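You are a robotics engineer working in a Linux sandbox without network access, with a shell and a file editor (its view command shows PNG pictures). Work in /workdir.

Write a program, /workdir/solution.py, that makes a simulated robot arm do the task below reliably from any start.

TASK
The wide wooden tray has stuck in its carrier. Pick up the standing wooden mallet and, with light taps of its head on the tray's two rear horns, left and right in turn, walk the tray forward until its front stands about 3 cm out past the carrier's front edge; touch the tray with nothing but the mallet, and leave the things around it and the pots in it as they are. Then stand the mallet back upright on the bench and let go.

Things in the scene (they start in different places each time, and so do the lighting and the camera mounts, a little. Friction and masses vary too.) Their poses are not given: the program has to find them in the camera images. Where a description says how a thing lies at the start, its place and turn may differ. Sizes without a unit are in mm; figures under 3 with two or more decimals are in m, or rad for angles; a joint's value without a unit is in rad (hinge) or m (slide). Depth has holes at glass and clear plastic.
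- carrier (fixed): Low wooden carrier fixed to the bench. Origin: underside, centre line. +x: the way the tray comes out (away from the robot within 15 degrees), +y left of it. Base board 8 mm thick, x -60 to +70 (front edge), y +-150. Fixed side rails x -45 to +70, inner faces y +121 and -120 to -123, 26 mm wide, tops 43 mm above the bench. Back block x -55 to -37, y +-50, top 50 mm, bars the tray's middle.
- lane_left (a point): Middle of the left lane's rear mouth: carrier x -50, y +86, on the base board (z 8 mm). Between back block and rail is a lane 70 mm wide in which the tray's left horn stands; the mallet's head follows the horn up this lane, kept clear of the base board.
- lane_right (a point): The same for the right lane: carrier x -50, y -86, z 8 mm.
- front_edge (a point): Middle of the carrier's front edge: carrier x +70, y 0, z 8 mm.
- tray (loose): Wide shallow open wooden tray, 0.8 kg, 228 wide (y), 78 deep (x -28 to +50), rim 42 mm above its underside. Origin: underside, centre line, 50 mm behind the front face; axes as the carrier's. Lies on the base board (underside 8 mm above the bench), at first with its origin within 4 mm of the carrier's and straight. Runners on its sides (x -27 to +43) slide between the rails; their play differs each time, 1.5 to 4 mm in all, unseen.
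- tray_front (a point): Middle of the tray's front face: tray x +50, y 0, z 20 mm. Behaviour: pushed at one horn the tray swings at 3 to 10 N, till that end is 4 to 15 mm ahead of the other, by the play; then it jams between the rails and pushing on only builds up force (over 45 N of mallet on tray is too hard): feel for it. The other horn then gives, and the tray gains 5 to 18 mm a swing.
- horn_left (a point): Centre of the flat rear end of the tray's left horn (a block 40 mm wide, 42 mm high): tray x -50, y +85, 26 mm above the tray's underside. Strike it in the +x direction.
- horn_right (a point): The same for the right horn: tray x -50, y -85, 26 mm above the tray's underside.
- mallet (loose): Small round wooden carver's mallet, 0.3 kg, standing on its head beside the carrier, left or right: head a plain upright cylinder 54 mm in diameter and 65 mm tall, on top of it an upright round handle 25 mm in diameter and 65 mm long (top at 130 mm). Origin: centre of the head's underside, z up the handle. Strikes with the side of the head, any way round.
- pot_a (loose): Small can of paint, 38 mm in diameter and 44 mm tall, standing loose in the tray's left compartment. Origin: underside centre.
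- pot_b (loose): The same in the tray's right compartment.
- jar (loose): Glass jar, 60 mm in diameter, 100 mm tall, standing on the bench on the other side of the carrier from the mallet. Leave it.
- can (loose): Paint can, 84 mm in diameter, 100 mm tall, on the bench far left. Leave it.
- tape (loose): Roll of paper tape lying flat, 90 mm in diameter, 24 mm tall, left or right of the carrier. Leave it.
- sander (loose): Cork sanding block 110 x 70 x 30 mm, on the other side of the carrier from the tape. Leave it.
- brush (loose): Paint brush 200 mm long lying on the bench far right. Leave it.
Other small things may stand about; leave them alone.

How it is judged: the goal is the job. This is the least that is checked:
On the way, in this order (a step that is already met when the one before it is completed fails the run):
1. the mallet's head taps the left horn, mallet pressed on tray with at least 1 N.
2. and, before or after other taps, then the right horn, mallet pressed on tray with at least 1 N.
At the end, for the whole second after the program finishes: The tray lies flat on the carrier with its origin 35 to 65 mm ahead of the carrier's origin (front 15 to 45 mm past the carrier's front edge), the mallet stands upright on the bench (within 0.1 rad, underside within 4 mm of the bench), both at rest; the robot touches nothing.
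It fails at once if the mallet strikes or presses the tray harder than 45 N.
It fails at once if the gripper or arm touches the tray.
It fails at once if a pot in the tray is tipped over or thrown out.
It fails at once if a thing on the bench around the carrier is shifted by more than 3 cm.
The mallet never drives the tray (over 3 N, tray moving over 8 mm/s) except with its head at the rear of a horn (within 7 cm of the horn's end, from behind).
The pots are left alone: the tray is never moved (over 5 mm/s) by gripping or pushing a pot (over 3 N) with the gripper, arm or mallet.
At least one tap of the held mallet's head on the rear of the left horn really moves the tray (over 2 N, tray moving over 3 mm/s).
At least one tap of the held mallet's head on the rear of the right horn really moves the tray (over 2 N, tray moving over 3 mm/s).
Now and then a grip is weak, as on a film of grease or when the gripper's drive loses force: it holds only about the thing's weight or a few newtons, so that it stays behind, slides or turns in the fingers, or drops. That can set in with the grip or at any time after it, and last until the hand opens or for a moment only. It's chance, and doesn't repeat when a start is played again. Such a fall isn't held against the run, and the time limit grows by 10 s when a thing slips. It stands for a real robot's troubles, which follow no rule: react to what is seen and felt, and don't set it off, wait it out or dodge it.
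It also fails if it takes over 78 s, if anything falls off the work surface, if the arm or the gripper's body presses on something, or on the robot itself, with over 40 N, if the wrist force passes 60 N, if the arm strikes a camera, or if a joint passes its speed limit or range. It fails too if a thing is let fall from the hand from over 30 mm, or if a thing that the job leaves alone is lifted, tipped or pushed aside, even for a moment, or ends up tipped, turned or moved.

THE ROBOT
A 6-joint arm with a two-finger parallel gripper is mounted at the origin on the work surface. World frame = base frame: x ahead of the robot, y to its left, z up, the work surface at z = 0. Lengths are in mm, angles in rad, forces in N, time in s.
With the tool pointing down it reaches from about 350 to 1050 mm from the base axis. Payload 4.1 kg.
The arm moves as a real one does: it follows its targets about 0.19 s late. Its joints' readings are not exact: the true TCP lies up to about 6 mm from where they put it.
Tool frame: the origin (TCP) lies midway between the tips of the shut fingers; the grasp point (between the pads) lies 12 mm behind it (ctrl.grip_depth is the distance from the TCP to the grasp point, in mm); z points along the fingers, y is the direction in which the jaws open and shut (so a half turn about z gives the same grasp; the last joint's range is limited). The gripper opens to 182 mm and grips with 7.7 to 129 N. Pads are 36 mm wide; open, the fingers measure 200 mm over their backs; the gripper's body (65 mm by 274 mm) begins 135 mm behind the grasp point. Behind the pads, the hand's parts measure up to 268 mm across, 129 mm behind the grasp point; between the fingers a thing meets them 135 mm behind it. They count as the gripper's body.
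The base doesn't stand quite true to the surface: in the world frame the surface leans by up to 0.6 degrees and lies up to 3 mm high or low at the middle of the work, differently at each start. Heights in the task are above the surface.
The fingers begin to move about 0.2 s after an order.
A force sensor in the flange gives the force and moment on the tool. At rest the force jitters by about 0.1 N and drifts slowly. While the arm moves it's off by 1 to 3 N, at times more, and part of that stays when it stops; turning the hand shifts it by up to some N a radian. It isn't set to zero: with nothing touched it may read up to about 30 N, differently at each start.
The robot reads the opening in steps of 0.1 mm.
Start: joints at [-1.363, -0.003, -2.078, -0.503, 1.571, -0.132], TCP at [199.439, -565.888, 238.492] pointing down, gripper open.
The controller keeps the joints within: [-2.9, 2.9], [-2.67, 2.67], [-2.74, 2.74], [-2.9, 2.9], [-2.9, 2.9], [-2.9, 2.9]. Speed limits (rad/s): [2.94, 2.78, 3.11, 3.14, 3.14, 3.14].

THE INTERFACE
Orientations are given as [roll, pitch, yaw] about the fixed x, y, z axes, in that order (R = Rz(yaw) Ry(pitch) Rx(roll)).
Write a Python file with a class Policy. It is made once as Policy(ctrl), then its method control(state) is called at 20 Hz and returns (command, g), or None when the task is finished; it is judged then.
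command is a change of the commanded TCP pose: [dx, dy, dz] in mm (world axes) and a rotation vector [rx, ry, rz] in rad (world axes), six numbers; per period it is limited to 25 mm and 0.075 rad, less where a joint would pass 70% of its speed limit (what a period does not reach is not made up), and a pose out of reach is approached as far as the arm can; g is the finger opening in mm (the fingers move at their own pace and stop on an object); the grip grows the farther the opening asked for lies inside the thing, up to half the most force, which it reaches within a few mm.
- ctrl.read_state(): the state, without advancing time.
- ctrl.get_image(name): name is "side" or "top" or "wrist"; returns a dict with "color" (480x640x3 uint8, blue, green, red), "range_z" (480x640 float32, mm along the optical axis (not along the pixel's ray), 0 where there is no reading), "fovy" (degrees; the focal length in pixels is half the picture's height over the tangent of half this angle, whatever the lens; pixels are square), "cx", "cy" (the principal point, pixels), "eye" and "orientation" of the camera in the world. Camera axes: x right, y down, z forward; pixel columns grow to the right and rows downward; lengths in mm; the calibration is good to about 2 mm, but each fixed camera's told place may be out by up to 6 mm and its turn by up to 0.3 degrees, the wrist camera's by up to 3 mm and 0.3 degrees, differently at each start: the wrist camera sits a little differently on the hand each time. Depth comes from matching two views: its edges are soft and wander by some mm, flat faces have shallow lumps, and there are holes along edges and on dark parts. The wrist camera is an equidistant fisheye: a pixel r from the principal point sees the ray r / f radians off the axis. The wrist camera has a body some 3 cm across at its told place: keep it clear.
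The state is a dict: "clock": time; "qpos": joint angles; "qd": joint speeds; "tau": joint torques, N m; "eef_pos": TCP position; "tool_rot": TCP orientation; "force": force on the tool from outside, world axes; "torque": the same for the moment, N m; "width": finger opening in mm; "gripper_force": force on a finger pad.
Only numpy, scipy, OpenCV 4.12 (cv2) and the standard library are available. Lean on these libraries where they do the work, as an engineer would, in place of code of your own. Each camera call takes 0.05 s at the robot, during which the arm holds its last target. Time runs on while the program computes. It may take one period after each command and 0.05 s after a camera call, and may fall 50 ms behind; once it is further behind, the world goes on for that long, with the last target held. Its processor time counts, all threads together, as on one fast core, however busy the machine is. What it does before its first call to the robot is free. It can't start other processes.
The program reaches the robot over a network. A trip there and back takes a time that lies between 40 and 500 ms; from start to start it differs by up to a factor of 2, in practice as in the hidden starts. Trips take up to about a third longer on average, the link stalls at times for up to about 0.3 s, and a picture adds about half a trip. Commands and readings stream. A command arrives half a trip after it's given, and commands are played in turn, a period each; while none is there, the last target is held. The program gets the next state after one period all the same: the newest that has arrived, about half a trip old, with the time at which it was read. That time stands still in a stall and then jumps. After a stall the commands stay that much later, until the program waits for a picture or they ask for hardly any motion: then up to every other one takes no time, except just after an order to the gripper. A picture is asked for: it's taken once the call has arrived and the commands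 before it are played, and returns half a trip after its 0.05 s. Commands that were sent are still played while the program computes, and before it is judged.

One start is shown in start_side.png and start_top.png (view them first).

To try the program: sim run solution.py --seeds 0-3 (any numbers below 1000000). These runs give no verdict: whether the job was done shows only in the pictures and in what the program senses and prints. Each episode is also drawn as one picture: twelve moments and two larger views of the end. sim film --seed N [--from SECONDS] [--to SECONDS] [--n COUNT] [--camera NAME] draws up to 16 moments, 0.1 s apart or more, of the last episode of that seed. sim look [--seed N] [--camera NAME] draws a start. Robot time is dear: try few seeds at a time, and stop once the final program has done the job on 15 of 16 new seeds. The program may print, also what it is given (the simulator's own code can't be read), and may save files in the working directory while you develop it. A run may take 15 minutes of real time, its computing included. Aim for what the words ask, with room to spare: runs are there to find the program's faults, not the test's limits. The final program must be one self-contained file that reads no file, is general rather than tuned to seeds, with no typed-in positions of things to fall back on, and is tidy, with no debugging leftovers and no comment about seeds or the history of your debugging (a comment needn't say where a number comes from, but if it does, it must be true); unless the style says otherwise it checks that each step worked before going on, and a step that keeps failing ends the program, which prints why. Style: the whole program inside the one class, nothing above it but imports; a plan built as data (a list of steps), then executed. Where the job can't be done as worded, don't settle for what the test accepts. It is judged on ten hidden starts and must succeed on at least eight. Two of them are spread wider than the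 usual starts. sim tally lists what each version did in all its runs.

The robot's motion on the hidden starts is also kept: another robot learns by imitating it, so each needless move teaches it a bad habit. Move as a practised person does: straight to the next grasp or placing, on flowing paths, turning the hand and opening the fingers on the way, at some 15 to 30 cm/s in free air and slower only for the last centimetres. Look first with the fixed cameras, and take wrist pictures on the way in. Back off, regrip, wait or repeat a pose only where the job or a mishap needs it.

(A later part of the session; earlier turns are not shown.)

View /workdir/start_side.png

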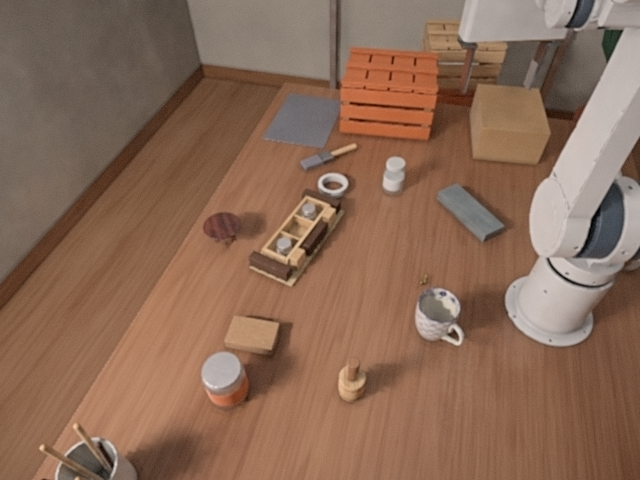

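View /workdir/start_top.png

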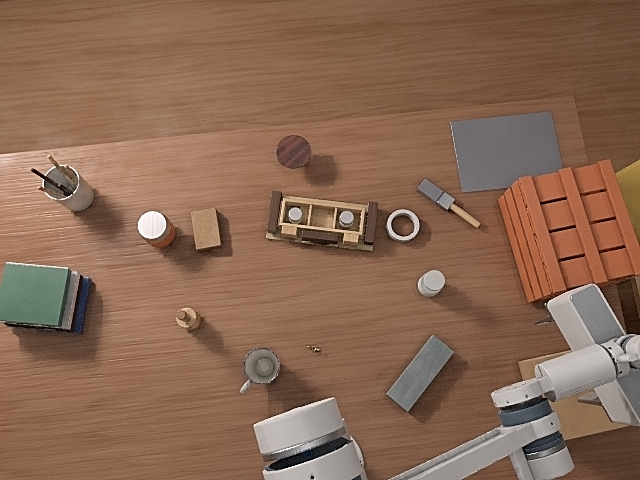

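View /workdir/pics/film_10_2.png

```bash
cd /workdir; cat > a1.py <<'E'
from base import *
import pickle,sys
b=Base()
E=pickle.load(open('d/e_496.pkl','rb'))
ims=[E['pics'][i][0] for i in (1,3,6,7,8,9)]
cv2.imwrite('pics/w.png',np.vstack([np.hstack([i['color'] for i in ims[k:k+3]]) for k in(0,3)]))
for f in ('496','570'):
  E=pickle.load(open(f'd/e_{f}.pkl','rb'));car=E['car'];f0=E['log'][0][2]['force']
  for i,(t,c,s) in enumerate(E['log']):
    cc=b.to_frame(c[:2],car);p=b.to_frame(s['eef_pos'][:2],car);F=s['force']-f0;Fc=b.to_frame(F[:2]+car[:2],car)
    if (t[:4] in('push','hold') and cc[0]>-82 and (f=='570' or t[-1]=='1')) or (f=='570' and (t in('lift',) or (t=='close' and i%2) or i%10==0)) :
      print(t,'%.2f c %.1f p %.1f %.1f z %.1f F %.1f %.1f %.1f w %.1f g %.1f'%(s['clock'],cc[0],*p,s['eef_pos'][2],*Fc,F[2],s['width'],s['gripper_force']),(s['torque']-E['log'][0][2]['torque']).round(2))
E
python3 a1.py
```

View /workdir/pics/w.png

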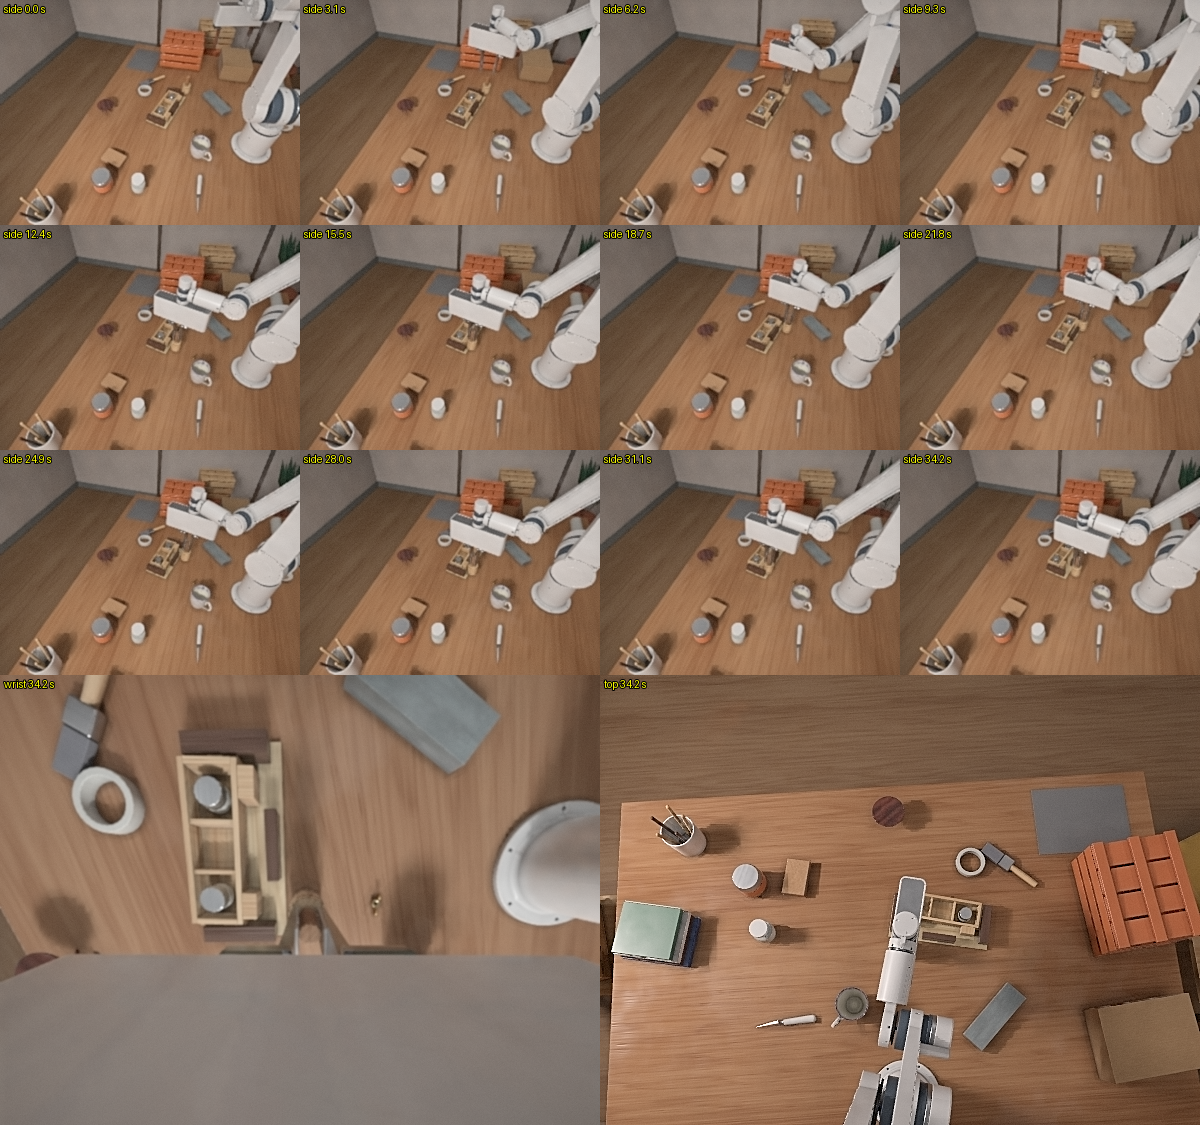

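```text
push1 20.30 c -81.5 p -85.6 -86.5 z 86.1 F -1.2 -1.7 -3.5 w 24.0 g 64.5 [-0.06  0.    0.05]
push1 20.35 c -81.0 p -85.1 -86.5 z 86.1 F -1.1 -1.8 -3.5 w 24.0 g 64.5 [-0.07  0.01  0.04]
push1 20.39 c -80.5 p -84.7 -86.5 z 86.1 F -1.2 -1.3 -3.7 w 24.0 g 64.5 [-0.06 -0.01  0.04]
push1 20.44 c -80.0 p -84.2 -86.5 z 86.1 F -1.1 -1.5 -3.2 w 24.0 g 64.5 [-0.06 -0.01  0.05]
push1 20.49 c -79.5 p -83.7 -86.5 z 86.1 F -1.1 -1.2 -3.6 w 24.0 g 64.5 [-0.05  0.01  0.04]
push1 20.54 c -79.0 p -83.2 -86.5 z 86.1 F -0.7 -1.6 -3.8 w 24.0 g 64.5 [-0.07  0.02  0.04]
push1 20.60 c -78.5 p -82.6 -86.5 z 86.1 F -1.0 -1.3 -3.5 w 24.0 g 64.5 [-0.06  0.    0.03]
push1 20.63 c -78.0 p -82.2 -86.5 z 86.1 F -1.3 -1.2 -3.2 w 24.0 g 64.5 [-0.06  0.01  0.05]
push1 20.69 c -77.5 p -81.7 -86.5 z 86.1 F -0.9 -1.2 -3.8 w 24.0 g 64.5 [-0.06  0.01  0.04]
push1 20.75 c -77.0 p -81.2 -86.5 z 86.0 F -3.9 -1.5 -3.1 w 24.0 g 64.5 [0.05 0.89 0.02]
push1 20.79 c -76.5 p -80.9 -86.5 z 85.9 F -3.5 -1.4 -3.2 w 24.0 g 64.5 [0.01 0.79 0.04]
push1 20.85 c -76.0 p -80.4 -86.5 z 85.9 F -3.3 -2.1 -3.2 w 24.0 g 64.5 [-0.04  0.76  0.01]
push1 20.90 c -75.5 p -79.9 -86.5 z 85.8 F -3.3 -2.6 -3.1 w 24.0 g 64.5 [-0.06  0.73  0.01]
push1 20.94 c -75.0 p -79.5 -86.5 z 85.8 F -3.3 -2.1 -3.5 w 24.0 g 64.5 [-0.06  0.73  0.  ]
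push1 21.00 c -74.5 p -78.9 -86.5 z 85.8 F -3.0 -1.7 -3.3 w 24.0 g 64.5 [-0.07  0.69  0.04]
push1 21.04 c -74.0 p -78.5 -86.5 z 85.9 F -3.2 -1.3 -3.2 w 24.0 g 64.5 [-0.08  0.7   0.02]
push1 21.10 c -73.5 p -77.9 -86.5 z 85.9 F -2.9 -1.3 -3.4 w 24.0 g 64.5 [-0.07  0.69 -0.  ]
push1 21.15 c -73.0 p -77.3 -86.5 z 85.9 F -3.3 -2.1 -3.4 w 24.0 g 64.5 [-0.07  0.71  0.02]
push1 21.20 c -72.5 p -76.9 -86.5 z 85.9 F -3.5 -2.0 -3.3 w 24.0 g 64.5 [-0.06  0.73  0.02]
push1 21.23 c -72.0 p -76.5 -86.5 z 85.9 F -4.0 -1.4 -4.1 w 24.0 g 64.5 [-0.02  0.83  0.04]
push1 21.29 c -71.5 p -75.6 -86.6 z 86.1 F -2.8 -1.5 -3.7 w 24.0 g 64.5 [-0.03  0.64  0.04]
push1 21.35 c -71.0 p -75.0 -86.6 z 86.1 F -3.1 -1.8 -3.3 w 24.0 g 64.5 [-0.08  0.73  0.02]
push1 21.40 c -70.5 p -74.5 -86.6 z 86.1 F -3.0 -2.0 -3.7 w 24.0 g 64.5 [-0.08  0.73  0.02]
push1 21.45 c -70.0 p -74.0 -86.6 z 86.1 F -3.3 -2.3 -3.3 w 24.0 g 64.5 [-0.07  0.74  0.02]
push1 21.49 c -69.5 p -73.6 -86.6 z 86.1 F -2.9 -2.1 -3.4 w 24.0 g 64.5 [-0.09  0.75  0.03]
push1 21.55 c -69.0 p -73.1 -86.6 z 86.1 F -3.2 -2.1 -3.3 w 24.0 g 64.5 [-0.1   0.85  0.03]
push1 21.61 c -68.5 p -72.5 -86.6 z 86.1 F -3.6 -2.2 -3.5 w 24.0 g 64.5 [-0.09  0.87  0.04]
push1 21.63 c -68.0 p -72.3 -86.6 z 86.0 F -3.5 -2.2 -3.3 w 24.0 g 64.5 [-0.09  0.85  0.04]
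push1 21.70 c -67.5 p -71.6 -86.6 z 86.0 F -3.4 -2.4 -2.7 w 24.0 g 64.5 [-0.1   0.87  0.03]
push1 21.75 c -67.0 p -71.1 -86.6 z 86.0 F -3.6 -2.3 -3.2 w 24.0 g 64.5 [-0.09  0.86  0.04]
push1 21.79 c -66.5 p -70.7 -86.6 z 86.0 F -3.5 -2.3 -3.2 w 24.0 g 64.5 [-0.1   0.85  0.03]
push1 21.85 c -66.0 p -70.1 -86.6 z 86.0 F -3.1 -2.7 -3.3 w 24.0 g 64.5 [-0.09  0.85  0.03]
push1 21.90 c -65.5 p -69.6 -86.6 z 86.0 F -3.1 -2.7 -3.2 w 24.0 g 64.5 [-0.11  0.87  0.03]
push1 21.95 c -65.0 p -69.1 -86.6 z 86.0 F -3.0 -2.6 -3.4 w 24.0 g 64.5 [-0.11  0.86  0.03]
push1 22.00 c -64.5 p -68.6 -86.6 z 86.0 F -3.0 -2.6 -3.2 w 24.0 g 64.5 [-0.11  0.87  0.04]
push1 22.03 c -64.0 p -68.3 -86.6 z 86.0 F -4.4 -2.7 -2.3 w 24.0 g 64.5 [-0.05  1.32  0.03]
push1 22.11 c -63.5 p -67.8 -86.5 z 85.8 F -8.5 -2.8 -1.3 w 24.0 g 64.5 [0.16 2.56 0.  ]
push1 22.12 c -63.0 p -67.7 -86.5 z 85.7 F -9.1 -2.7 -0.9 w 24.0 g 64.5 [0.19 2.8  0.01]
push1 22.19 c -62.5 p -67.5 -86.4 z 85.5 F -11.9 -2.9 -0.5 w 24.1 g 64.5 [0.25 3.57 0.01]
push1 22.25 c -62.0 p -67.2 -86.5 z 85.2 F -13.5 -2.2 0.2 w 24.1 g 64.5 [0.75 4.07 0.02]
push1 22.29 c -61.5 p -67.1 -86.5 z 85.1 F -14.9 -1.7 0.7 w 24.1 g 64.5 [0.83 4.52 0.03]
push1 22.34 c -61.0 p -66.9 -86.6 z 84.9 F -16.4 -1.9 1.1 w 24.1 g 64.5 [1.   5.1  0.02]
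push1 22.38 c -60.5 p -66.7 -86.7 z 84.7 F -17.6 -1.8 1.8 w 24.1 g 64.5 [1.14 5.55 0.04]
push1 22.44 c -60.0 p -66.4 -86.7 z 84.6 F -18.3 -2.6 0.8 w 24.1 g 64.5 [1.13 5.5  0.03]
hold1 22.49 c -60.0 p -65.9 -86.7 z 84.5 F -15.4 -2.0 -0.9 w 24.1 g 64.5 [0.96 4.59 0.03]
hold1 22.55 c -60.0 p -65.2 -86.6 z 84.6 F -9.9 -1.4 -6.0 w 24.1 g 64.5 [0.81 3.03 0.05]
hold1 22.59 c -60.0 p -64.6 -86.7 z 84.7 F -9.8 -1.8 -5.6 w 24.1 g 64.5 [0.72 2.95 0.06]
hold1 22.65 c -60.0 p -63.9 -86.7 z 84.8 F -10.2 -1.6 -5.4 w 24.1 g 64.5 [0.75 2.98 0.06]
hold1 22.70 c -60.0 p -63.3 -86.7 z 84.8 F -10.1 -1.3 -5.2 w 24.1 g 64.5 [0.78 3.   0.03]
hold1 22.74 c -60.0 p -62.9 -86.7 z 84.8 F -10.2 -1.6 -5.1 w 24.1 g 64.5 [0.76 3.04 0.04]
hold1 22.79 c -60.0 p -62.5 -86.7 z 84.8 F -10.8 -1.6 -4.5 w 24.1 g 64.5 [0.8  3.11 0.04]
hold1 22.83 c -60.0 p -62.2 -86.7 z 84.7 F -11.4 -1.2 -4.4 w 24.1 g 64.5 [0.83 3.25 0.05]
 0.67 c -393.2 p -393.2 -421.4 z 237.8 F 0.0 0.0 0.0 w 182.1 g 0.0 [0. 0. 0.]
go 1.17 c -277.0 p -371.6 -414.6 z 237.8 F -1.5 -0.2 -0.9 w 147.0 g 0.0 [-0.06  0.15  0.01]
go 1.66 c -141.2 p -226.2 -357.0 z 241.3 F -0.4 -0.2 0.5 w 80.1 g 0.0 [-0.06 -0.04  0.  ]
go 2.16 c -163.2 p -134.5 -258.9 z 217.6 F 0.5 -0.9 -0.5 w 79.9 g 0.0 [ 0.02 -0.13  0.  ]
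go 2.92 c -213.0 p -206.6 -149.7 z 165.1 F -0.2 -0.6 -1.1 w 79.9 g 0.0 [ 0.02  0.06 -0.01]
down 3.66 c -213.1 p -212.7 -149.9 z 163.0 F 0.3 -1.0 -0.3 w 79.9 g 0.0 [-0.01  0.    0.01]
down 4.17 c -213.7 p -213.2 -150.0 z 149.9 F 0.6 -0.6 -0.0 w 79.9 g 0.0 [-0.02  0.    0.  ]
down 4.66 c -214.5 p -215.8 -146.9 z 102.3 F 0.3 -0.6 0.0 w 79.9 g 0.0 [-0.01 -0.01 -0.  ]
down 5.17 c -214.6 p -216.8 -143.9 z 70.9 F 0.3 -0.9 -1.0 w 79.9 g 0.0 [-0.01  0.01  0.01]
close 5.48 c -214.6 p -214.5 -142.6 z 70.8 F 0.1 -1.1 -0.3 w 79.9 g 0.0 [-0.01 -0.01  0.  ]
close 5.58 c -214.6 p -214.5 -142.4 z 70.6 F 0.2 -0.8 -0.4 w 79.9 g 0.0 [-0.01  0.    0.02]
close 5.69 c -214.6 p -214.5 -142.2 z 70.5 F 0.1 -1.0 -0.6 w 79.9 g 0.0 [-0.02 -0.    0.01]
close 5.78 c -214.6 p -214.6 -142.2 z 70.4 F 0.6 -1.0 -0.5 w 79.7 g 0.0 [-0.01  0.01  0.01]
close 5.89 c -214.6 p -214.6 -142.2 z 70.3 F 0.2 -0.7 -0.4 w 58.8 g 0.0 [-0.    0.01  0.  ]
close 5.93 c -214.6 p -214.6 -142.2 z 70.3 F 0.5 -0.7 -0.4 w 48.9 g 0.0 [-0.    0.01  0.02]
close 5.99 c -214.6 p -214.6 -142.2 z 70.3 F 0.0 -0.8 -0.4 w 34.5 g 0.0 [-0.01  0.01 -0.  ]
close 6.08 c -214.6 p -214.6 -142.1 z 70.3 F 0.2 -0.9 -3.0 w 24.0 g 64.5 [-0.   -0.08  0.01]
close 6.18 c -214.6 p -214.6 -142.1 z 70.3 F 0.6 -0.8 -2.5 w 24.0 g 64.5 [-0.   -0.09 -0.  ]
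close 6.28 c -214.6 p -214.6 -142.1 z 70.3 F 0.5 -1.0 -2.9 w 24.0 g 64.5 [ 0.01 -0.1  -0.  ]
close 6.38 c -214.6 p -214.6 -142.1 z 70.3 F 0.6 -0.9 -2.6 w 24.0 g 64.5 [ 0.   -0.08  0.02]
close 6.44 c -214.6 p -214.6 -142.1 z 70.3 F 0.6 -0.7 -2.6 w 24.0 g 64.5 [ 0.01 -0.1   0.01]
close 6.49 c -214.6 p -214.6 -142.1 z 70.3 F 0.6 -0.9 -2.6 w 24.0 g 64.5 [-0.01 -0.08  0.01]
close 6.59 c -214.6 p -214.6 -142.1 z 70.3 F 0.7 -0.8 -2.6 w 24.0 g 64.5 [-0.   -0.09 -0.  ]
lift 6.95 c -214.6 p -214.6 -142.1 z 70.3 F 0.4 -0.6 -2.7 w 24.0 g 64.5 [-0.02 -0.08  0.01]
lift 7.00 c -214.6 p -214.6 -142.1 z 70.3 F 0.6 -0.9 -2.6 w 24.0 g 64.5 [ 0.01 -0.1  -0.  ]
lift 7.05 c -214.6 p -214.6 -142.1 z 70.3 F 0.5 -0.6 -2.4 w 24.0 g 64.5 [ 0.   -0.09 -0.  ]
lift 7.10 c -214.6 p -214.6 -142.1 z 70.3 F 0.4 -0.6 -2.5 w 24.0 g 64.5 [ 0.01 -0.09  0.02]
lift 7.15 c -214.6 p -214.6 -142.1 z 70.3 F 0.6 -0.7 -2.7 w 24.0 g 64.5 [ 0.01 -0.12  0.01]
lift 7.20 c -214.6 p -214.6 -142.1 z 70.3 F 0.4 -0.6 -2.6 w 24.0 g 64.5 [-0.   -0.09  0.01]
lift 7.24 c -214.6 p -214.6 -142.1 z 70.3 F 0.6 -0.8 -2.6 w 24.0 g 64.5 [-0.   -0.09  0.  ]
lift 7.28 c -214.6 p -214.6 -142.1 z 70.4 F 1.0 -1.7 -3.2 w 24.0 g 64.5 [-0.1  -0.12  0.  ]
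lift 7.32 c -214.6 p -215.0 -141.6 z 70.4 F 0.0 -0.9 -4.4 w 24.0 g 64.5 [-0.02 -0.04  0.  ]
lift 7.32 c -214.6 p -215.0 -141.6 z 70.4 F 0.0 -0.9 -4.4 w 24.0 g 64.5 [-0.02 -0.04  0.  ]
lift 7.45 c -214.6 p -217.1 -139.1 z 73.2 F 0.0 -0.7 -4.2 w 24.0 g 64.5 [-0.01 -0.01  0.  ]
lift 7.47 c -214.6 p -217.4 -138.8 z 74.2 F 0.7 -0.7 -4.2 w 24.0 g 64.5 [-0.02 -0.04 -0.  ]
lift 7.55 c -214.6 p -217.9 -138.2 z 77.4 F 0.1 -0.5 -5.0 w 24.0 g 64.5 [0.07 0.06 0.  ]
lift 7.60 c -214.6 p -217.3 -138.9 z 79.9 F -0.2 -0.8 -3.7 w 24.0 g 64.5 [0.03 0.   0.01]
lift 7.64 c -214.6 p -216.6 -139.7 z 82.0 F -0.1 -0.8 -3.7 w 24.0 g 64.5 [ 0.01 -0.02  0.01]
lift 7.71 c -214.6 p -215.6 -141.0 z 84.4 F 0.2 -0.9 -3.2 w 24.0 g 64.5 [-0.01 -0.06  0.01]
lift 7.75 c -214.6 p -215.2 -141.5 z 85.2 F 0.2 -0.8 -3.7 w 24.0 g 64.5 [-0.04 -0.05  0.02]
lift 7.81 c -214.6 p -215.0 -141.7 z 85.7 F -0.2 -1.0 -3.9 w 24.0 g 64.5 [-0.01 -0.03  0.  ]
lift 7.86 c -214.6 p -215.0 -141.7 z 85.7 F -0.1 -0.7 -4.1 w 24.0 g 64.5 [-0.01 -0.03 -0.  ]
lift 7.90 c -214.6 p -215.0 -141.7 z 85.7 F -0.2 -0.6 -4.1 w 24.0 g 64.5 [-0.01  0.   -0.  ]
carry 8.43 c -189.9 p -214.3 -142.3 z 86.3 F -0.5 -1.2 -4.4 w 24.0 g 64.5 [ 0.02  0.07 -0.02]
carry 8.93 c -117.0 p -161.4 -142.5 z 87.0 F 0.4 -1.5 -4.0 w 24.0 g 64.5 [-0.01 -0.01  0.01]
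carry 9.43 c -109.6 p -111.1 -140.9 z 87.0 F -0.6 -1.0 -3.5 w 24.0 g 64.5 [-0.07 -0.02  0.  ]
carry 9.93 c -107.9 p -109.6 -97.9 z 86.6 F 0.9 -1.8 -3.2 w 24.0 g 64.5 [-0.07 -0.01 -0.  ]
carry 10.43 c -106.0 p -107.1 -13.3 z 88.0 F -1.3 -1.1 -4.4 w 24.0 g 64.5 [0.02 0.01 0.  ]
carry 10.94 c -105.0 p -105.3 61.9 z 88.6 F 0.1 -0.8 -3.9 w 24.0 g 64.5 [ 0.06 -0.01  0.  ]
carry 11.69 c -105.0 p -104.8 85.2 z 88.7 F -0.0 -0.9 -4.2 w 24.0 g 64.5 [-0.01 -0.02 -0.  ]
push0 12.45 c -100.0 p -104.9 86.5 z 88.1 F 0.3 -1.3 -3.6 w 24.0 g 64.5 [-0.03 -0.04  0.01]
push0 12.95 c -95.0 p -98.2 85.5 z 88.7 F 0.2 -0.6 -4.2 w 24.0 g 64.5 [ 0.   -0.02  0.  ]
push0 13.43 c -90.0 p -93.0 85.4 z 89.0 F 0.3 -0.9 -4.0 w 24.0 g 64.5 [-0.01 -0.    0.01]
push0 13.95 c -85.0 p -88.1 85.9 z 88.8 F -0.2 -0.5 -3.7 w 24.0 g 64.5 [-0.03  0.   -0.02]
push0 14.29 c -81.5 p -84.7 85.9 z 88.8 F 0.1 -0.6 -4.1 w 24.0 g 64.5 [-0.01 -0.02 -0.  ]
push0 14.32 c -81.0 p -84.4 85.9 z 88.8 F -0.2 -0.7 -4.0 w 24.0 g 64.5 [-0.01  0.01  0.  ]
push0 14.41 c -80.5 p -83.5 85.9 z 88.8 F 0.1 -1.0 -4.0 w 24.0 g 64.5 [-0.04 -0.01  0.01]
push0 14.43 c -80.0 p -83.4 85.9 z 88.8 F 0.2 -0.9 -3.9 w 24.0 g 64.5 [-0.03 -0.02 -0.01]
push0 14.50 c -79.5 p -82.6 85.9 z 88.8 F -0.2 -0.6 -4.0 w 24.0 g 64.5 [-0.02  0.   -0.01]
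push0 14.53 c -79.0 p -82.3 85.9 z 88.8 F -0.4 -0.6 -3.9 w 24.0 g 64.5 [-0.02  0.   -0.01]
push0 14.60 c -78.5 p -81.7 85.9 z 88.8 F -2.9 -1.0 -3.2 w 24.0 g 64.5 [-0.07  0.67  0.  ]
push0 14.65 c -78.0 p -81.4 86.0 z 88.6 F -2.4 -0.9 -3.6 w 24.0 g 64.5 [ 0.    0.6  -0.01]
push0 14.69 c -77.5 p -81.0 86.0 z 88.5 F -2.6 -0.3 -3.8 w 24.0 g 64.5 [ 0.05  0.62 -0.  ]
push0 14.75 c -77.0 p -80.5 86.0 z 88.5 F -2.3 0.2 -4.0 w 24.0 g 64.5 [0.1  0.6  0.01]
push0 14.80 c -76.5 p -80.0 86.0 z 88.5 F -2.1 -0.5 -4.1 w 24.0 g 64.5 [0.11 0.59 0.03]
push0 14.85 c -76.0 p -79.4 86.0 z 88.6 F -2.4 -0.6 -3.8 w 24.0 g 64.5 [0.1  0.57 0.02]
push0 14.89 c -75.5 p -78.9 86.0 z 88.6 F -2.3 -0.2 -3.9 w 24.0 g 64.5 [0.1  0.59 0.02]
push0 14.93 c -75.0 p -78.5 86.0 z 88.7 F -2.3 -0.5 -3.9 w 24.0 g 64.5 [0.1  0.58 0.02]
push0 14.93 c -74.5 p -78.5 86.0 z 88.7 F -2.3 -0.5 -3.9 w 24.0 g 64.5 [0.1  0.58 0.02]
push0 14.93 c -74.0 p -78.5 86.0 z 88.7 F -2.3 -0.5 -3.9 w 24.0 g 64.5 [0.1  0.58 0.02]
push0 14.93 c -73.5 p -78.5 86.0 z 88.7 F -2.3 -0.5 -3.9 w 24.0 g 64.5 [0.1  0.58 0.02]
push0 14.93 c -73.0 p -78.5 86.0 z 88.7 F -2.3 -0.5 -3.9 w 24.0 g 64.5 [0.1  0.58 0.02]
push0 15.20 c -72.5 p -75.8 85.9 z 88.8 F -1.7 -0.6 -3.7 w 24.0 g 64.5 [0.11 0.57 0.01]
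push0 15.25 c -72.0 p -75.6 85.9 z 88.8 F -2.0 -0.2 -3.5 w 24.0 g 64.5 [0.13 0.57 0.03]
push0 15.31 c -71.5 p -75.4 85.9 z 88.8 F -2.2 -0.3 -3.7 w 24.0 g 64.5 [0.14 0.61 0.02]
push0 15.35 c -71.0 p -75.3 85.9 z 88.8 F -2.4 -0.3 -3.6 w 24.0 g 64.5 [0.14 0.69 0.02]
push0 15.40 c -70.5 p -75.1 86.0 z 88.8 F -2.4 -0.2 -3.8 w 24.0 g 64.5 [0.15 0.72 0.04]
push0 15.44 c -70.0 p -74.8 85.9 z 88.8 F -2.5 -0.8 -4.0 w 24.0 g 64.5 [0.14 0.69 0.01]
push0 15.49 c -69.5 p -74.4 85.9 z 88.8 F -2.2 -0.4 -4.1 w 24.0 g 64.5 [0.14 0.68 0.02]
push0 15.53 c -69.0 p -74.0 85.9 z 88.8 F -2.0 -0.6 -4.0 w 24.0 g 64.5 [0.14 0.68 0.01]
push0 15.61 c -68.5 p -73.2 85.9 z 88.9 F -2.2 0.0 -3.9 w 24.0 g 64.5 [0.14 0.67 0.01]
push0 15.64 c -68.0 p -72.9 85.9 z 88.9 F -1.7 0.0 -3.5 w 24.0 g 64.5 [0.14 0.66 0.03]
push0 15.70 c -67.5 p -72.4 85.9 z 88.8 F -3.5 -0.3 -2.6 w 24.0 g 64.5 [0.1  1.34 0.03]
push0 15.75 c -67.0 p -72.1 86.0 z 88.6 F -5.2 -0.5 -2.2 w 24.0 g 64.5 [0.01 1.84 0.03]
push0 15.80 c -66.5 p -71.8 86.0 z 88.5 F -6.7 -0.7 -1.8 w 24.0 g 64.5 [-0.05  2.29  0.01]
push0 15.85 c -66.0 p -71.6 86.1 z 88.3 F -8.2 -0.1 -1.4 w 24.0 g 64.5 [0.04 2.7  0.  ]
push0 15.88 c -65.5 p -71.5 86.0 z 88.1 F -8.8 0.2 -1.5 w 24.0 g 64.5 [0.27 2.89 0.04]
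push0 15.95 c -65.0 p -71.3 85.9 z 87.8 F -10.6 0.4 -0.5 w 24.1 g 64.5 [0.2  3.51 0.01]
push0 15.99 c -64.5 p -71.1 85.9 z 87.7 F -11.7 0.2 -0.5 w 24.1 g 64.5 [0.22 3.89 0.02]
push0 16.05 c -64.0 p -70.9 85.9 z 87.4 F -13.6 0.3 -0.2 w 24.1 g 64.5 [0.23 4.46 0.05]
push0 16.08 c -63.5 p -70.8 85.9 z 87.3 F -14.7 0.7 -0.2 w 24.1 g 64.5 [0.21 4.76 0.02]
push0 16.15 c -63.0 p -70.5 85.9 z 87.0 F -16.5 0.7 0.9 w 24.1 g 64.5 [0.24 5.39 0.03]
push0 16.20 c -62.5 p -70.3 85.9 z 86.8 F -18.1 0.8 1.5 w 24.1 g 64.5 [0.23 5.85 0.03]
hold0 16.24 c -62.5 p -70.2 85.9 z 86.6 F -19.2 1.0 2.3 w 24.1 g 64.6 [0.26 6.31 0.  ]
hold0 16.29 c -62.5 p -70.0 85.9 z 86.4 F -20.9 1.0 2.9 w 24.1 g 64.6 [0.27 6.73 0.01]
hold0 16.35 c -62.5 p -69.8 85.9 z 86.1 F -22.4 1.2 3.0 w 24.1 g 64.6 [0.27 7.32 0.03]
hold0 16.39 c -62.5 p -69.7 85.9 z 85.9 F -24.2 1.2 3.8 w 24.1 g 64.6 [0.32 7.74 0.02]
hold0 16.45 c -62.5 p -69.5 85.9 z 85.7 F -26.0 1.5 4.4 w 24.1 g 64.6 [0.31 8.38 0.02]
hold0 16.50 c -62.5 p -69.3 85.9 z 85.5 F -27.3 1.4 4.6 w 24.1 g 64.6 [0.32 8.81 0.03]
hold0 16.53 c -62.5 p -69.2 85.9 z 85.3 F -29.4 1.8 5.5 w 24.1 g 64.7 [0.34 9.42 0.03]
hold0 16.60 c -62.5 p -69.0 85.9 z 85.0 F -31.3 2.3 5.3 w 24.1 g 64.7 [0.37 9.99 0.01]
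back0 17.22 c -79.8 p -68.7 86.0 z 84.5 F -33.9 1.5 6.9 w 24.1 g 64.7 [ 0.17 10.78  0.  ]
cross 17.97 c -105.0 p -103.5 85.3 z 88.9 F 0.4 -0.9 -3.5 w 24.0 g 64.5 [ 0.03  0.02 -0.01]
cross 18.48 c -103.4 p -106.5 72.8 z 88.5 F 0.2 0.6 -3.4 w 24.0 g 64.5 [ 0.07 -0.04  0.  ]
cross 18.98 c -100.9 p -103.3 -1.7 z 87.5 F 0.2 -0.3 -3.1 w 24.0 g 64.5 [-0.01 -0.01  0.  ]
push1 19.45 c -100.0 p -99.1 -72.9 z 88.7 F -0.1 -1.1 -3.9 w 24.0 g 64.5 [-0.09 -0.02  0.02]
push1 19.98 c -96.5 p -99.4 -86.5 z 87.7 F 0.1 -0.0 -3.3 w 24.0 g 64.5 [-0.    0.01  0.01]
push1 20.48 c -91.5 p -95.9 -89.1 z 87.6 F -0.3 -0.6 -4.0 w 24.0 g 64.5 [ 0.    0.   -0.01]
push1 20.97 c -86.5 p -89.9 -86.7 z 87.6 F 0.1 -0.6 -4.0 w 24.0 g 64.5 [-0.01 -0.02 -0.  ]
push1 21.43 c -82.0 p -84.9 -86.1 z 87.7 F 0.1 -1.0 -3.5 w 24.0 g 64.5 [-0.01 -0.01 -0.02]
push1 21.47 c -81.5 p -84.5 -86.1 z 87.7 F -0.1 -0.5 -3.7 w 24.0 g 64.5 [-0.02 -0.    0.  ]
push1 21.52 c -81.0 p -84.2 -86.1 z 87.5 F -4.2 -1.2 -2.8 w 24.0 g 64.5 [-0.13  1.38 -0.01]
push1 21.57 c -80.5 p -84.0 -86.0 z 87.3 F -5.3 -0.8 -2.5 w 24.0 g 64.5 [-0.16  1.63 -0.01]
push1 21.62 c -80.0 p -83.7 -85.8 z 87.1 F -3.9 -1.5 -4.1 w 24.0 g 64.5 [-0.24  1.13 -0.01]
push1 21.68 c -79.5 p -83.1 -85.9 z 87.1 F -3.0 -1.0 -3.9 w 24.0 g 64.5 [-0.13  0.84 -0.02]
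push1 21.73 c -79.0 p -82.4 -86.0 z 87.3 F -1.6 -1.1 -3.6 w 24.0 g 64.5 [-0.14  0.59 -0.01]
push1 21.77 c -78.5 p -81.6 -86.1 z 87.5 F -1.6 -0.6 -4.0 w 24.0 g 64.5 [-0.1   0.52 -0.  ]
push1 21.83 c -78.0 p -80.8 -86.2 z 87.7 F -1.8 -1.1 -3.5 w 24.0 g 64.5 [-0.11  0.52 -0.01]
push1 21.88 c -77.5 p -80.2 -86.3 z 87.8 F -1.2 -0.8 -3.9 w 24.0 g 64.5 [-0.13  0.54  0.01]
push1 21.93 c -77.0 p -79.7 -86.3 z 87.9 F -1.9 -0.8 -3.8 w 24.0 g 64.5 [-0.15  0.56 -0.  ]
push1 21.98 c -76.5 p -79.2 -86.3 z 87.9 F -1.8 -0.9 -3.9 w 24.0 g 64.5 [-0.13  0.55  0.01]
push1 22.02 c -76.0 p -78.8 -86.3 z 87.9 F -1.4 -0.9 -3.5 w 24.0 g 64.5 [-0.16  0.45 -0.  ]
push1 22.08 c -75.5 p -78.4 -86.2 z 87.7 F -2.0 -1.1 -4.0 w 24.0 g 64.5 [-0.13  0.6  -0.01]
push1 22.12 c -75.0 p -78.0 -86.1 z 87.7 F -1.7 -1.4 -4.1 w 24.0 g 64.5 [-0.16  0.58 -0.01]
push1 22.18 c -74.5 p -77.5 -86.1 z 87.7 F -1.8 -1.3 -3.7 w 24.0 g 64.5 [-0.17  0.57 -0.02]
push1 22.21 c -74.0 p -77.2 -86.2 z 87.7 F -1.7 -1.3 -3.9 w 24.0 g 64.5 [-0.16  0.57  0.  ]
push1 22.27 c -73.5 p -76.5 -86.2 z 87.7 F -1.9 -1.2 -3.8 w 24.0 g 64.5 [-0.17  0.57 -0.01]
push1 22.32 c -73.0 p -76.1 -86.2 z 87.7 F -1.9 -1.0 -3.6 w 24.0 g 64.5 [-0.16  0.56 -0.01]
push1 22.38 c -72.5 p -75.5 -86.2 z 87.7 F -1.9 -0.7 -3.6 w 24.0 g 64.5 [-0.14  0.57 -0.01]
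push1 22.43 c -72.0 p -75.0 -86.2 z 87.7 F -2.1 -1.0 -3.6 w 24.0 g 64.5 [-0.17  0.59 -0.  ]
push1 22.48 c -71.5 p -74.5 -86.2 z 87.7 F -2.2 -0.9 -3.6 w 24.0 g 64.5 [-0.18  0.56 -0.02]
push1 22.52 c -71.0 p -74.0 -86.2 z 87.7 F -1.8 -1.3 -3.7 w 24.0 g 64.5 [-0.17  0.58  0.  ]
push1 22.57 c -70.5 p -73.5 -86.2 z 87.8 F -2.0 -1.3 -3.7 w 24.0 g 64.5 [-0.17  0.57 -0.01]
push1 22.62 c -70.0 p -73.0 -86.2 z 87.8 F -1.9 -1.0 -3.9 w 24.0 g 64.5 [-0.17  0.57 -0.01]
push1 22.68 c -69.5 p -72.5 -86.2 z 87.8 F -2.3 -1.7 -3.7 w 24.0 g 64.5 [-0.18  0.58 -0.02]
push1 22.71 c -69.0 p -72.1 -86.2 z 87.8 F -2.0 -1.1 -3.4 w 24.0 g 64.5 [-0.2   0.58 -0.03]
push1 22.75 c -68.5 p -71.7 -86.2 z 87.8 F -1.5 -1.1 -3.6 w 24.0 g 64.5 [-0.18  0.57 -0.01]
push1 22.81 c -68.0 p -71.1 -86.2 z 87.8 F -1.8 -1.1 -3.9 w 24.0 g 64.5 [-0.19  0.58  0.  ]
push1 22.88 c -67.5 p -70.5 -86.2 z 87.8 F -1.9 -1.1 -4.0 w 24.0 g 64.5 [-0.2   0.66 -0.01]
push1 22.91 c -67.0 p -70.1 -86.2 z 87.8 F -2.0 -1.0 -3.8 w 24.0 g 64.5 [-0.21  0.68 -0.  ]
push1 22.96 c -66.5 p -69.7 -86.2 z 87.8 F -2.0 -1.3 -3.4 w 24.0 g 64.5 [-0.2   0.66 -0.01]
push1 23.02 c -66.0 p -69.1 -86.2 z 87.8 F -1.5 -1.5 -4.0 w 24.0 g 64.5 [-0.22  0.67 -0.02]
push1 23.07 c -65.5 p -68.6 -86.2 z 87.8 F -1.7 -1.0 -3.9 w 24.0 g 64.5 [-0.19  0.66 -0.02]
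push1 23.12 c -65.0 p -68.0 -86.2 z 87.8 F -1.9 -1.3 -3.6 w 24.0 g 64.5 [-0.23  0.66  0.  ]
push1 23.18 c -64.5 p -67.5 -86.2 z 87.8 F -2.3 -1.4 -3.9 w 24.0 g 64.5 [-0.23  0.67 -0.03]
push1 23.22 c -64.0 p -67.1 -86.2 z 87.8 F -1.7 -1.2 -3.8 w 24.0 g 64.5 [-0.22  0.66 -0.01]
push1 23.28 c -63.5 p -66.4 -86.2 z 87.8 F -1.2 -0.4 -3.8 w 24.0 g 64.5 [-0.02  0.54  0.01]
push1 23.33 c -63.0 p -66.0 -86.4 z 87.8 F -1.5 -1.1 -3.4 w 24.0 g 64.5 [-0.05  0.64 -0.  ]
push1 23.36 c -62.5 p -65.8 -86.5 z 87.8 F -1.6 -1.2 -3.4 w 24.0 g 64.5 [-0.12  0.65 -0.01]
push1 23.43 c -62.0 p -65.2 -86.6 z 87.8 F -1.9 -1.6 -4.2 w 24.0 g 64.5 [-0.26  0.66 -0.01]
push1 23.48 c -61.5 p -64.7 -86.6 z 87.8 F -1.9 -1.1 -4.0 w 24.0 g 64.5 [-0.23  0.68 -0.01]
push1 23.52 c -61.0 p -64.3 -86.6 z 87.8 F -1.9 -1.0 -4.2 w 24.0 g 64.5 [-0.23  0.67 -0.01]
push1 23.57 c -60.5 p -63.8 -86.6 z 87.8 F -2.1 -1.3 -4.2 w 24.0 g 64.5 [-0.25  0.65 -0.01]
push1 23.62 c -60.0 p -63.3 -86.6 z 87.8 F -1.6 -1.1 -4.0 w 24.0 g 64.5 [-0.23  0.67  0.01]
push1 23.68 c -59.5 p -62.8 -86.6 z 87.8 F -2.6 -1.1 -3.5 w 24.0 g 64.5 [-0.26  0.81 -0.02]
push1 23.73 c -59.0 p -62.3 -86.6 z 87.8 F -4.7 -1.4 -2.4 w 24.0 g 64.5 [-0.37  1.55 -0.02]
push1 23.78 c -58.5 p -62.0 -86.6 z 87.6 F -6.5 -1.2 -2.3 w 24.0 g 64.5 [-0.39  2.07 -0.03]
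push1 23.82 c -58.0 p -61.9 -86.7 z 87.5 F -7.1 -0.7 -1.7 w 24.0 g 64.5 [-0.18  2.27 -0.  ]
push1 23.88 c -57.5 p -61.7 -86.7 z 87.3 F -8.5 -0.6 -1.3 w 24.0 g 64.5 [-0.2   2.64  0.01]
push1 23.93 c -57.0 p -61.5 -86.8 z 87.2 F -9.8 -0.2 -0.9 w 24.0 g 64.5 [-0.21  3.05 -0.01]
push1 23.98 c -56.5 p -61.3 -86.8 z 87.0 F -11.0 -0.8 -0.5 w 24.1 g 64.5 [-0.22  3.47  0.01]
push1 24.02 c -56.0 p -61.2 -86.9 z 86.9 F -11.8 -0.2 -0.1 w 24.1 g 64.5 [-0.21  3.89  0.02]
push1 24.07 c -55.5 p -61.0 -86.9 z 86.7 F -13.2 -0.5 -0.3 w 24.1 g 64.5 [-0.2  4.3  0. ]
push1 24.13 c -55.0 p -60.8 -87.0 z 86.5 F -15.0 -0.4 0.3 w 24.1 g 64.5 [-0.22  4.81  0.  ]
push1 24.17 c -54.5 p -60.6 -87.1 z 86.4 F -15.7 -0.9 0.5 w 24.1 g 64.5 [-0.24  5.1   0.02]
push1 24.22 c -54.0 p -60.5 -87.1 z 86.2 F -17.4 -0.6 0.8 w 24.1 g 64.5 [-0.22  5.52  0.01]
hold1 24.28 c -54.0 p -60.2 -87.2 z 86.0 F -18.9 -0.4 1.5 w 24.1 g 64.5 [-0.25  6.13  0.02]
hold1 24.31 c -54.0 p -60.2 -87.3 z 85.9 F -19.9 -0.4 1.5 w 24.1 g 64.5 [-0.26  6.34  0.  ]
hold1 24.38 c -54.0 p -59.9 -87.4 z 85.7 F -21.9 0.2 2.4 w 24.1 g 64.6 [-0.28  7.02  0.01]
hold1 24.43 c -54.0 p -59.8 -87.4 z 85.5 F -23.3 -0.2 2.8 w 24.1 g 64.6 [-0.27  7.4   0.02]
hold1 24.47 c -54.0 p -59.6 -87.5 z 85.4 F -24.1 -0.5 3.4 w 24.1 g 64.6 [-0.27  7.71  0.01]
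hold1 24.51 c -54.0 p -59.5 -87.5 z 85.2 F -24.7 -0.4 3.5 w 24.1 g 64.6 [-0.31  7.97  0.02]
hold1 24.55 c -54.0 p -59.5 -87.6 z 85.1 F -25.3 -0.3 3.2 w 24.1 g 64.6 [-0.32  8.14  0.  ]
hold1 24.61 c -54.0 p -59.4 -87.6 z 85.0 F -25.9 -0.1 3.8 w 24.1 g 64.6 [-0.31  8.32  0.01]
back1 25.23 c -69.7 p -59.4 -87.6 z 85.0 F -26.4 0.2 4.1 w 24.1 g 64.6 [-0.27  8.52  0.01]
back1 25.73 c -103.4 p -81.6 -84.9 z 87.5 F -0.3 -0.3 -3.9 w 24.0 g 64.5 [-0.03  0.02  0.01]
cross 26.49 c -104.1 p -105.8 -85.7 z 87.4 F 0.8 -0.9 -3.8 w 24.0 g 64.5 [-0.04 -0.06  0.  ]
cross 26.99 c -101.6 p -103.2 -26.0 z 88.0 F 1.2 -1.8 -4.2 w 24.0 g 64.5 [-0.03 -0.02 -0.02]
cross 27.48 c -100.0 p -100.7 55.5 z 88.7 F 0.5 -0.6 -4.1 w 24.0 g 64.5 [ 0.04 -0.01 -0.  ]
push2 27.99 c -98.0 p -99.6 85.1 z 88.8 F 0.0 -1.5 -3.5 w 24.0 g 64.5 [-0.01 -0.01  0.01]
push2 28.49 c -93.0 p -99.5 86.6 z 87.5 F -0.2 -0.6 -4.4 w 24.0 g 64.5 [ 0.01  0.07 -0.  ]
push2 28.99 c -88.0 p -90.9 85.5 z 89.0 F 0.1 -0.8 -3.8 w 24.0 g 64.5 [-0.03 -0.02 -0.  ]
push2 29.47 c -83.0 p -86.4 85.5 z 88.8 F -0.2 -0.7 -3.8 w 24.0 g 64.5 [-0.02  0.    0.  ]
push2 29.65 c -81.5 p -84.6 85.5 z 88.8 F 0.1 -0.8 -4.1 w 24.0 g 64.5 [-0.01 -0.03  0.  ]
push2 29.68 c -81.0 p -84.4 85.5 z 88.8 F 0.4 -0.5 -3.7 w 24.0 g 64.5 [-0.03 -0.02 -0.  ]
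push2 29.74 c -80.5 p -83.7 85.5 z 88.8 F 0.2 -0.6 -3.8 w 24.0 g 64.5 [-0.02 -0.02 -0.01]
push2 29.79 c -80.0 p -83.2 85.5 z 88.8 F -0.0 -0.5 -4.0 w 24.0 g 64.5 [-0.01 -0.01 -0.02]
push2 29.82 c -79.5 p -82.9 85.5 z 88.8 F -0.2 -0.7 -3.8 w 24.0 g 64.5 [-0.02 -0.    0.  ]
push2 29.87 c -79.0 p -82.5 85.5 z 88.8 F 0.1 -0.6 -3.5 w 24.0 g 64.5 [-0.01 -0.01  0.  ]
push2 29.95 c -78.5 p -81.6 85.5 z 88.8 F 0.2 -0.8 -3.5 w 24.0 g 64.5 [-0.02 -0.01  0.  ]
push2 29.99 c -78.0 p -81.2 85.5 z 88.8 F -0.0 -0.8 -3.3 w 24.0 g 64.5 [-0.02 -0.01  0.02]
push2 30.04 c -77.5 p -80.7 85.5 z 88.8 F 0.4 -0.6 -3.4 w 24.0 g 64.5 [-0.02 -0.01  0.01]
push2 30.09 c -77.0 p -80.2 85.5 z 88.8 F -0.0 -1.0 -3.3 w 24.0 g 64.5 [-0.01 -0.    0.01]
push2 30.14 c -76.5 p -79.7 85.6 z 88.8 F 0.1 -0.9 -3.4 w 24.0 g 64.5 [-0.01 -0.01  0.01]
push2 30.19 c -76.0 p -79.2 85.5 z 88.8 F 0.1 -1.0 -3.4 w 24.0 g 64.5 [-0.01 -0.01  0.03]
push2 30.24 c -75.5 p -78.7 85.6 z 88.8 F -0.1 -0.8 -3.3 w 24.0 g 64.5 [-0.03 -0.01  0.01]
push2 30.27 c -75.0 p -78.5 85.5 z 88.8 F -0.2 -0.8 -3.7 w 24.0 g 64.5 [-0.03 -0.02 -0.01]
push2 30.34 c -74.5 p -77.7 85.6 z 88.8 F -0.0 -1.1 -3.7 w 24.0 g 64.5 [-0.02 -0.02  0.01]
push2 30.40 c -74.0 p -77.1 85.5 z 88.8 F -0.2 -1.0 -3.5 w 24.0 g 64.5 [-0.03 -0.01 -0.01]
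push2 30.43 c -73.5 p -76.8 85.6 z 88.8 F 0.5 -1.3 -4.2 w 24.0 g 64.5 [-0.03 -0.01 -0.  ]
push2 30.49 c -73.0 p -76.2 85.5 z 88.8 F -0.1 -1.0 -4.0 w 24.0 g 64.5 [-0.02 -0.01  0.01]
push2 30.52 c -72.5 p -75.9 85.6 z 88.8 F -0.1 -0.9 -4.2 w 24.0 g 64.5 [-0.01 -0.01 -0.02]
push2 30.58 c -72.0 p -75.3 85.6 z 88.8 F -0.1 -1.1 -3.9 w 24.0 g 64.5 [-0.01 -0.01 -0.  ]
push2 30.64 c -71.5 p -74.7 85.6 z 88.8 F -0.2 -1.0 -3.8 w 24.0 g 64.5 [-0.02 -0.   -0.  ]
push2 30.68 c -71.0 p -74.3 85.6 z 88.8 F -0.0 -0.7 -3.9 w 24.0 g 64.5 [-0.   -0.    0.02]
push2 30.73 c -70.5 p -73.8 85.6 z 88.8 F 0.1 -0.9 -3.5 w 24.0 g 64.5 [-0.02  0.01 -0.  ]
push2 30.78 c -70.0 p -73.3 85.6 z 88.9 F 0.0 -0.6 -3.4 w 24.0 g 64.5 [-0.02 -0.01 -0.02]
push2 30.84 c -69.5 p -72.7 85.6 z 88.9 F 0.0 -0.6 -3.5 w 24.0 g 64.5 [-0.02 -0.03 -0.  ]
push2 30.88 c -69.0 p -72.3 85.6 z 88.9 F 0.1 -0.9 -3.4 w 24.0 g 64.5 [-0.01 -0.   -0.  ]
push2 30.89 c -68.5 p -72.2 85.5 z 88.9 F 0.2 -0.8 -3.5 w 24.0 g 64.5 [-0.01 -0.   -0.  ]
push2 30.99 c -68.0 p -71.2 85.6 z 88.9 F -0.2 -0.6 -3.4 w 24.0 g 64.5 [-0.03 -0.01  0.  ]
push2 31.04 c -67.5 p -70.7 85.6 z 88.9 F 0.1 -0.9 -3.5 w 24.0 g 64.5 [-0.01 -0.02 -0.02]
push2 31.10 c -67.0 p -70.2 85.5 z 88.9 F -0.1 -0.9 -3.8 w 24.0 g 64.5 [-0.02 -0.    0.  ]
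push2 31.15 c -66.5 p -69.7 85.5 z 88.9 F 0.2 -0.8 -3.6 w 24.0 g 64.5 [-0.02 -0.02 -0.01]
push2 31.19 c -66.0 p -69.4 85.6 z 88.9 F -0.2 -0.5 -3.7 w 24.0 g 64.5 [-0.04 -0.    0.02]
push2 31.23 c -65.5 p -69.1 85.5 z 88.9 F -2.5 -0.9 -2.6 w 24.0 g 64.5 [-0.09  0.8  -0.  ]
push2 31.30 c -65.0 p -68.9 85.6 z 88.5 F -4.8 -1.2 -2.3 w 24.0 g 64.5 [-0.26  1.58  0.01]
push2 31.34 c -64.5 p -68.7 85.7 z 88.4 F -3.5 -0.8 -3.1 w 24.0 g 64.5 [-0.13  1.17 -0.  ]
push2 31.39 c -64.0 p -68.2 85.7 z 88.4 F -2.7 0.0 -4.2 w 24.0 g 64.5 [0.11 0.82 0.03]
push2 31.43 c -63.5 p -67.6 85.7 z 88.5 F -1.9 -0.3 -4.1 w 24.0 g 64.5 [0.06 0.65 0.02]
push2 31.49 c -63.0 p -66.8 85.6 z 88.7 F -1.7 -0.1 -4.1 w 24.0 g 64.5 [0.03 0.53 0.02]
push2 31.53 c -62.5 p -66.2 85.6 z 88.8 F -1.6 0.0 -3.9 w 24.0 g 64.5 [0.04 0.52 0.02]
push2 31.59 c -62.0 p -65.5 85.6 z 88.9 F -1.5 -0.4 -3.7 w 24.0 g 64.5 [0.06 0.54 0.01]
push2 31.64 c -61.5 p -64.9 85.5 z 89.0 F -1.7 -0.5 -3.8 w 24.0 g 64.5 [0.05 0.57 0.02]
push2 31.67 c -61.0 p -64.6 85.5 z 89.0 F -1.7 -0.4 -3.8 w 24.0 g 64.5 [0.07 0.56 0.01]
push2 31.74 c -60.5 p -63.9 85.5 z 89.0 F -1.5 -0.5 -3.7 w 24.0 g 64.5 [0.08 0.58 0.02]
push2 31.77 c -60.0 p -63.5 85.5 z 89.0 F -1.9 -0.8 -3.7 w 24.0 g 64.5 [ 0.07  0.57 -0.  ]
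push2 31.82 c -59.5 p -63.0 85.5 z 89.1 F -1.9 -0.7 -4.2 w 24.0 g 64.5 [0.07 0.57 0.02]
push2 31.89 c -59.0 p -62.2 85.5 z 89.1 F -1.6 -0.6 -4.2 w 24.0 g 64.5 [0.07 0.56 0.02]
push2 31.94 c -58.5 p -61.9 85.5 z 89.0 F -1.9 -1.1 -3.8 w 24.0 g 64.5 [-0.08  0.63  0.  ]
push2 31.99 c -58.0 p -61.5 85.6 z 88.9 F -1.9 -0.5 -3.6 w 24.0 g 64.5 [0.08 0.62 0.02]
push2 32.04 c -57.5 p -61.0 85.6 z 88.9 F -2.0 -0.5 -3.7 w 24.0 g 64.5 [0.1  0.58 0.03]
push2 32.08 c -57.0 p -60.6 85.6 z 88.9 F -1.9 -0.3 -4.0 w 24.0 g 64.5 [0.1  0.57 0.03]
push2 32.14 c -56.5 p -60.1 85.6 z 88.9 F -1.9 -0.6 -3.6 w 24.0 g 64.5 [0.08 0.6  0.  ]
push2 32.19 c -56.0 p -59.5 85.6 z 88.9 F -2.0 -0.1 -3.7 w 24.0 g 64.5 [0.09 0.57 0.04]
push2 32.25 c -55.5 p -59.0 85.6 z 88.9 F -1.8 -0.3 -4.2 w 24.0 g 64.5 [0.09 0.58 0.02]
push2 32.28 c -55.0 p -58.6 85.6 z 88.9 F -1.8 -0.1 -4.0 w 24.0 g 64.5 [ 0.09  0.57 -0.  ]
push2 32.35 c -54.5 p -57.9 85.6 z 89.0 F -2.2 -0.4 -4.0 w 24.0 g 64.5 [0.08 0.57 0.01]
push2 32.38 c -54.0 p -57.6 85.6 z 89.0 F -2.2 -0.5 -4.1 w 24.0 g 64.5 [0.1  0.57 0.01]
push2 32.42 c -53.5 p -57.2 85.6 z 89.0 F -2.2 -0.6 -3.7 w 24.0 g 64.5 [0.11 0.59 0.  ]
push2 32.49 c -53.0 p -56.5 85.6 z 89.0 F -1.8 -0.7 -4.0 w 24.0 g 64.5 [0.1  0.59 0.02]
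push2 32.53 c -52.5 p -56.1 85.6 z 89.0 F -2.4 -0.7 -3.8 w 24.0 g 64.5 [0.08 0.57 0.02]
push2 32.59 c -52.0 p -55.5 85.6 z 89.0 F -2.3 -0.7 -4.0 w 24.0 g 64.5 [0.12 0.69 0.01]
push2 32.64 c -51.5 p -55.0 85.6 z 89.0 F -2.0 -0.4 -3.6 w 24.0 g 64.5 [0.13 0.69 0.01]
push2 32.69 c -51.0 p -54.5 85.6 z 89.0 F -1.9 -0.4 -3.6 w 24.0 g 64.5 [0.12 0.67 0.01]
push2 32.74 c -50.5 p -54.0 85.6 z 89.0 F -2.3 -0.5 -3.8 w 24.0 g 64.5 [0.14 0.67 0.01]
push2 32.78 c -50.0 p -53.6 85.6 z 89.0 F -2.3 -0.3 -3.4 w 24.0 g 64.5 [0.13 0.65 0.03]
push2 32.83 c -49.5 p -53.1 85.6 z 89.0 F -2.3 -0.1 -3.6 w 24.0 g 64.5 [0.12 0.66 0.02]
push2 32.90 c -49.0 p -52.4 85.6 z 89.0 F -1.8 -0.7 -3.6 w 24.0 g 64.5 [0.12 0.66 0.01]
push2 32.94 c -48.5 p -52.0 85.6 z 89.0 F -1.9 -0.6 -3.6 w 24.0 g 64.5 [0.14 0.67 0.02]
push2 32.99 c -48.0 p -51.5 85.6 z 89.0 F -2.1 -0.4 -3.8 w 24.0 g 64.5 [0.14 0.67 0.  ]
push2 33.03 c -47.5 p -51.1 85.6 z 89.0 F -2.2 0.0 -3.9 w 24.0 g 64.5 [0.15 0.68 0.01]
push2 33.09 c -47.0 p -50.5 85.6 z 89.0 F -2.1 0.1 -3.4 w 24.0 g 64.5 [0.13 0.67 0.02]
push2 33.13 c -46.5 p -50.1 85.6 z 89.0 F -2.0 0.1 -3.4 w 24.0 g 64.5 [0.15 0.68 0.01]
push2 33.18 c -46.0 p -49.6 85.6 z 89.0 F -2.2 -0.0 -3.9 w 24.0 g 64.5 [0.15 0.68 0.02]
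push2 33.22 c -45.5 p -49.2 85.6 z 89.0 F -2.5 -0.0 -4.2 w 24.0 g 64.5 [0.14 0.67 0.02]
push2 33.29 c -45.0 p -48.5 85.6 z 89.1 F -2.1 -0.1 -3.7 w 24.0 g 64.5 [0.14 0.69 0.  ]
hold2 33.33 c -45.0 p -48.1 85.6 z 89.1 F -2.0 -0.5 -3.6 w 24.0 g 64.5 [0.16 0.68 0.03]
hold2 33.39 c -45.0 p -47.5 85.6 z 89.0 F -3.0 -0.1 -3.0 w 24.0 g 64.5 [0.19 1.   0.02]
hold2 33.44 c -45.0 p -47.2 85.6 z 88.9 F -4.8 -0.5 -2.8 w 24.0 g 64.5 [0.07 1.55 0.01]
hold2 33.48 c -45.0 p -47.0 85.6 z 88.8 F -5.7 -0.4 -2.1 w 24.0 g 64.5 [0.03 1.86 0.03]
hold2 33.53 c -45.0 p -46.7 85.7 z 88.6 F -7.5 -0.7 -1.6 w 24.0 g 64.5 [-0.02  2.4  -0.01]
hold2 33.60 c -45.0 p -46.5 85.7 z 88.4 F -8.9 -0.6 -1.7 w 24.0 g 64.5 [-0.06  2.82 -0.  ]
hold2 33.65 c -45.0 p -46.4 85.8 z 88.2 F -9.1 -0.4 -1.4 w 24.0 g 64.5 [-0.08  2.98  0.01]
hold2 33.69 c -45.0 p -46.3 85.8 z 88.1 F -9.5 -0.1 -1.5 w 24.0 g 64.5 [-0.09  3.04 -0.02]
back2 34.26 c -56.0 p -46.3 85.8 z 88.1 F -10.4 -0.5 -0.9 w 24.1 g 64.5 [-0.1   3.36 -0.01]
back2 34.75 c -94.0 p -67.6 89.4 z 88.6 F 0.2 -0.5 -3.7 w 24.0 g 64.5 [ 0.03 -0.    0.01]
```

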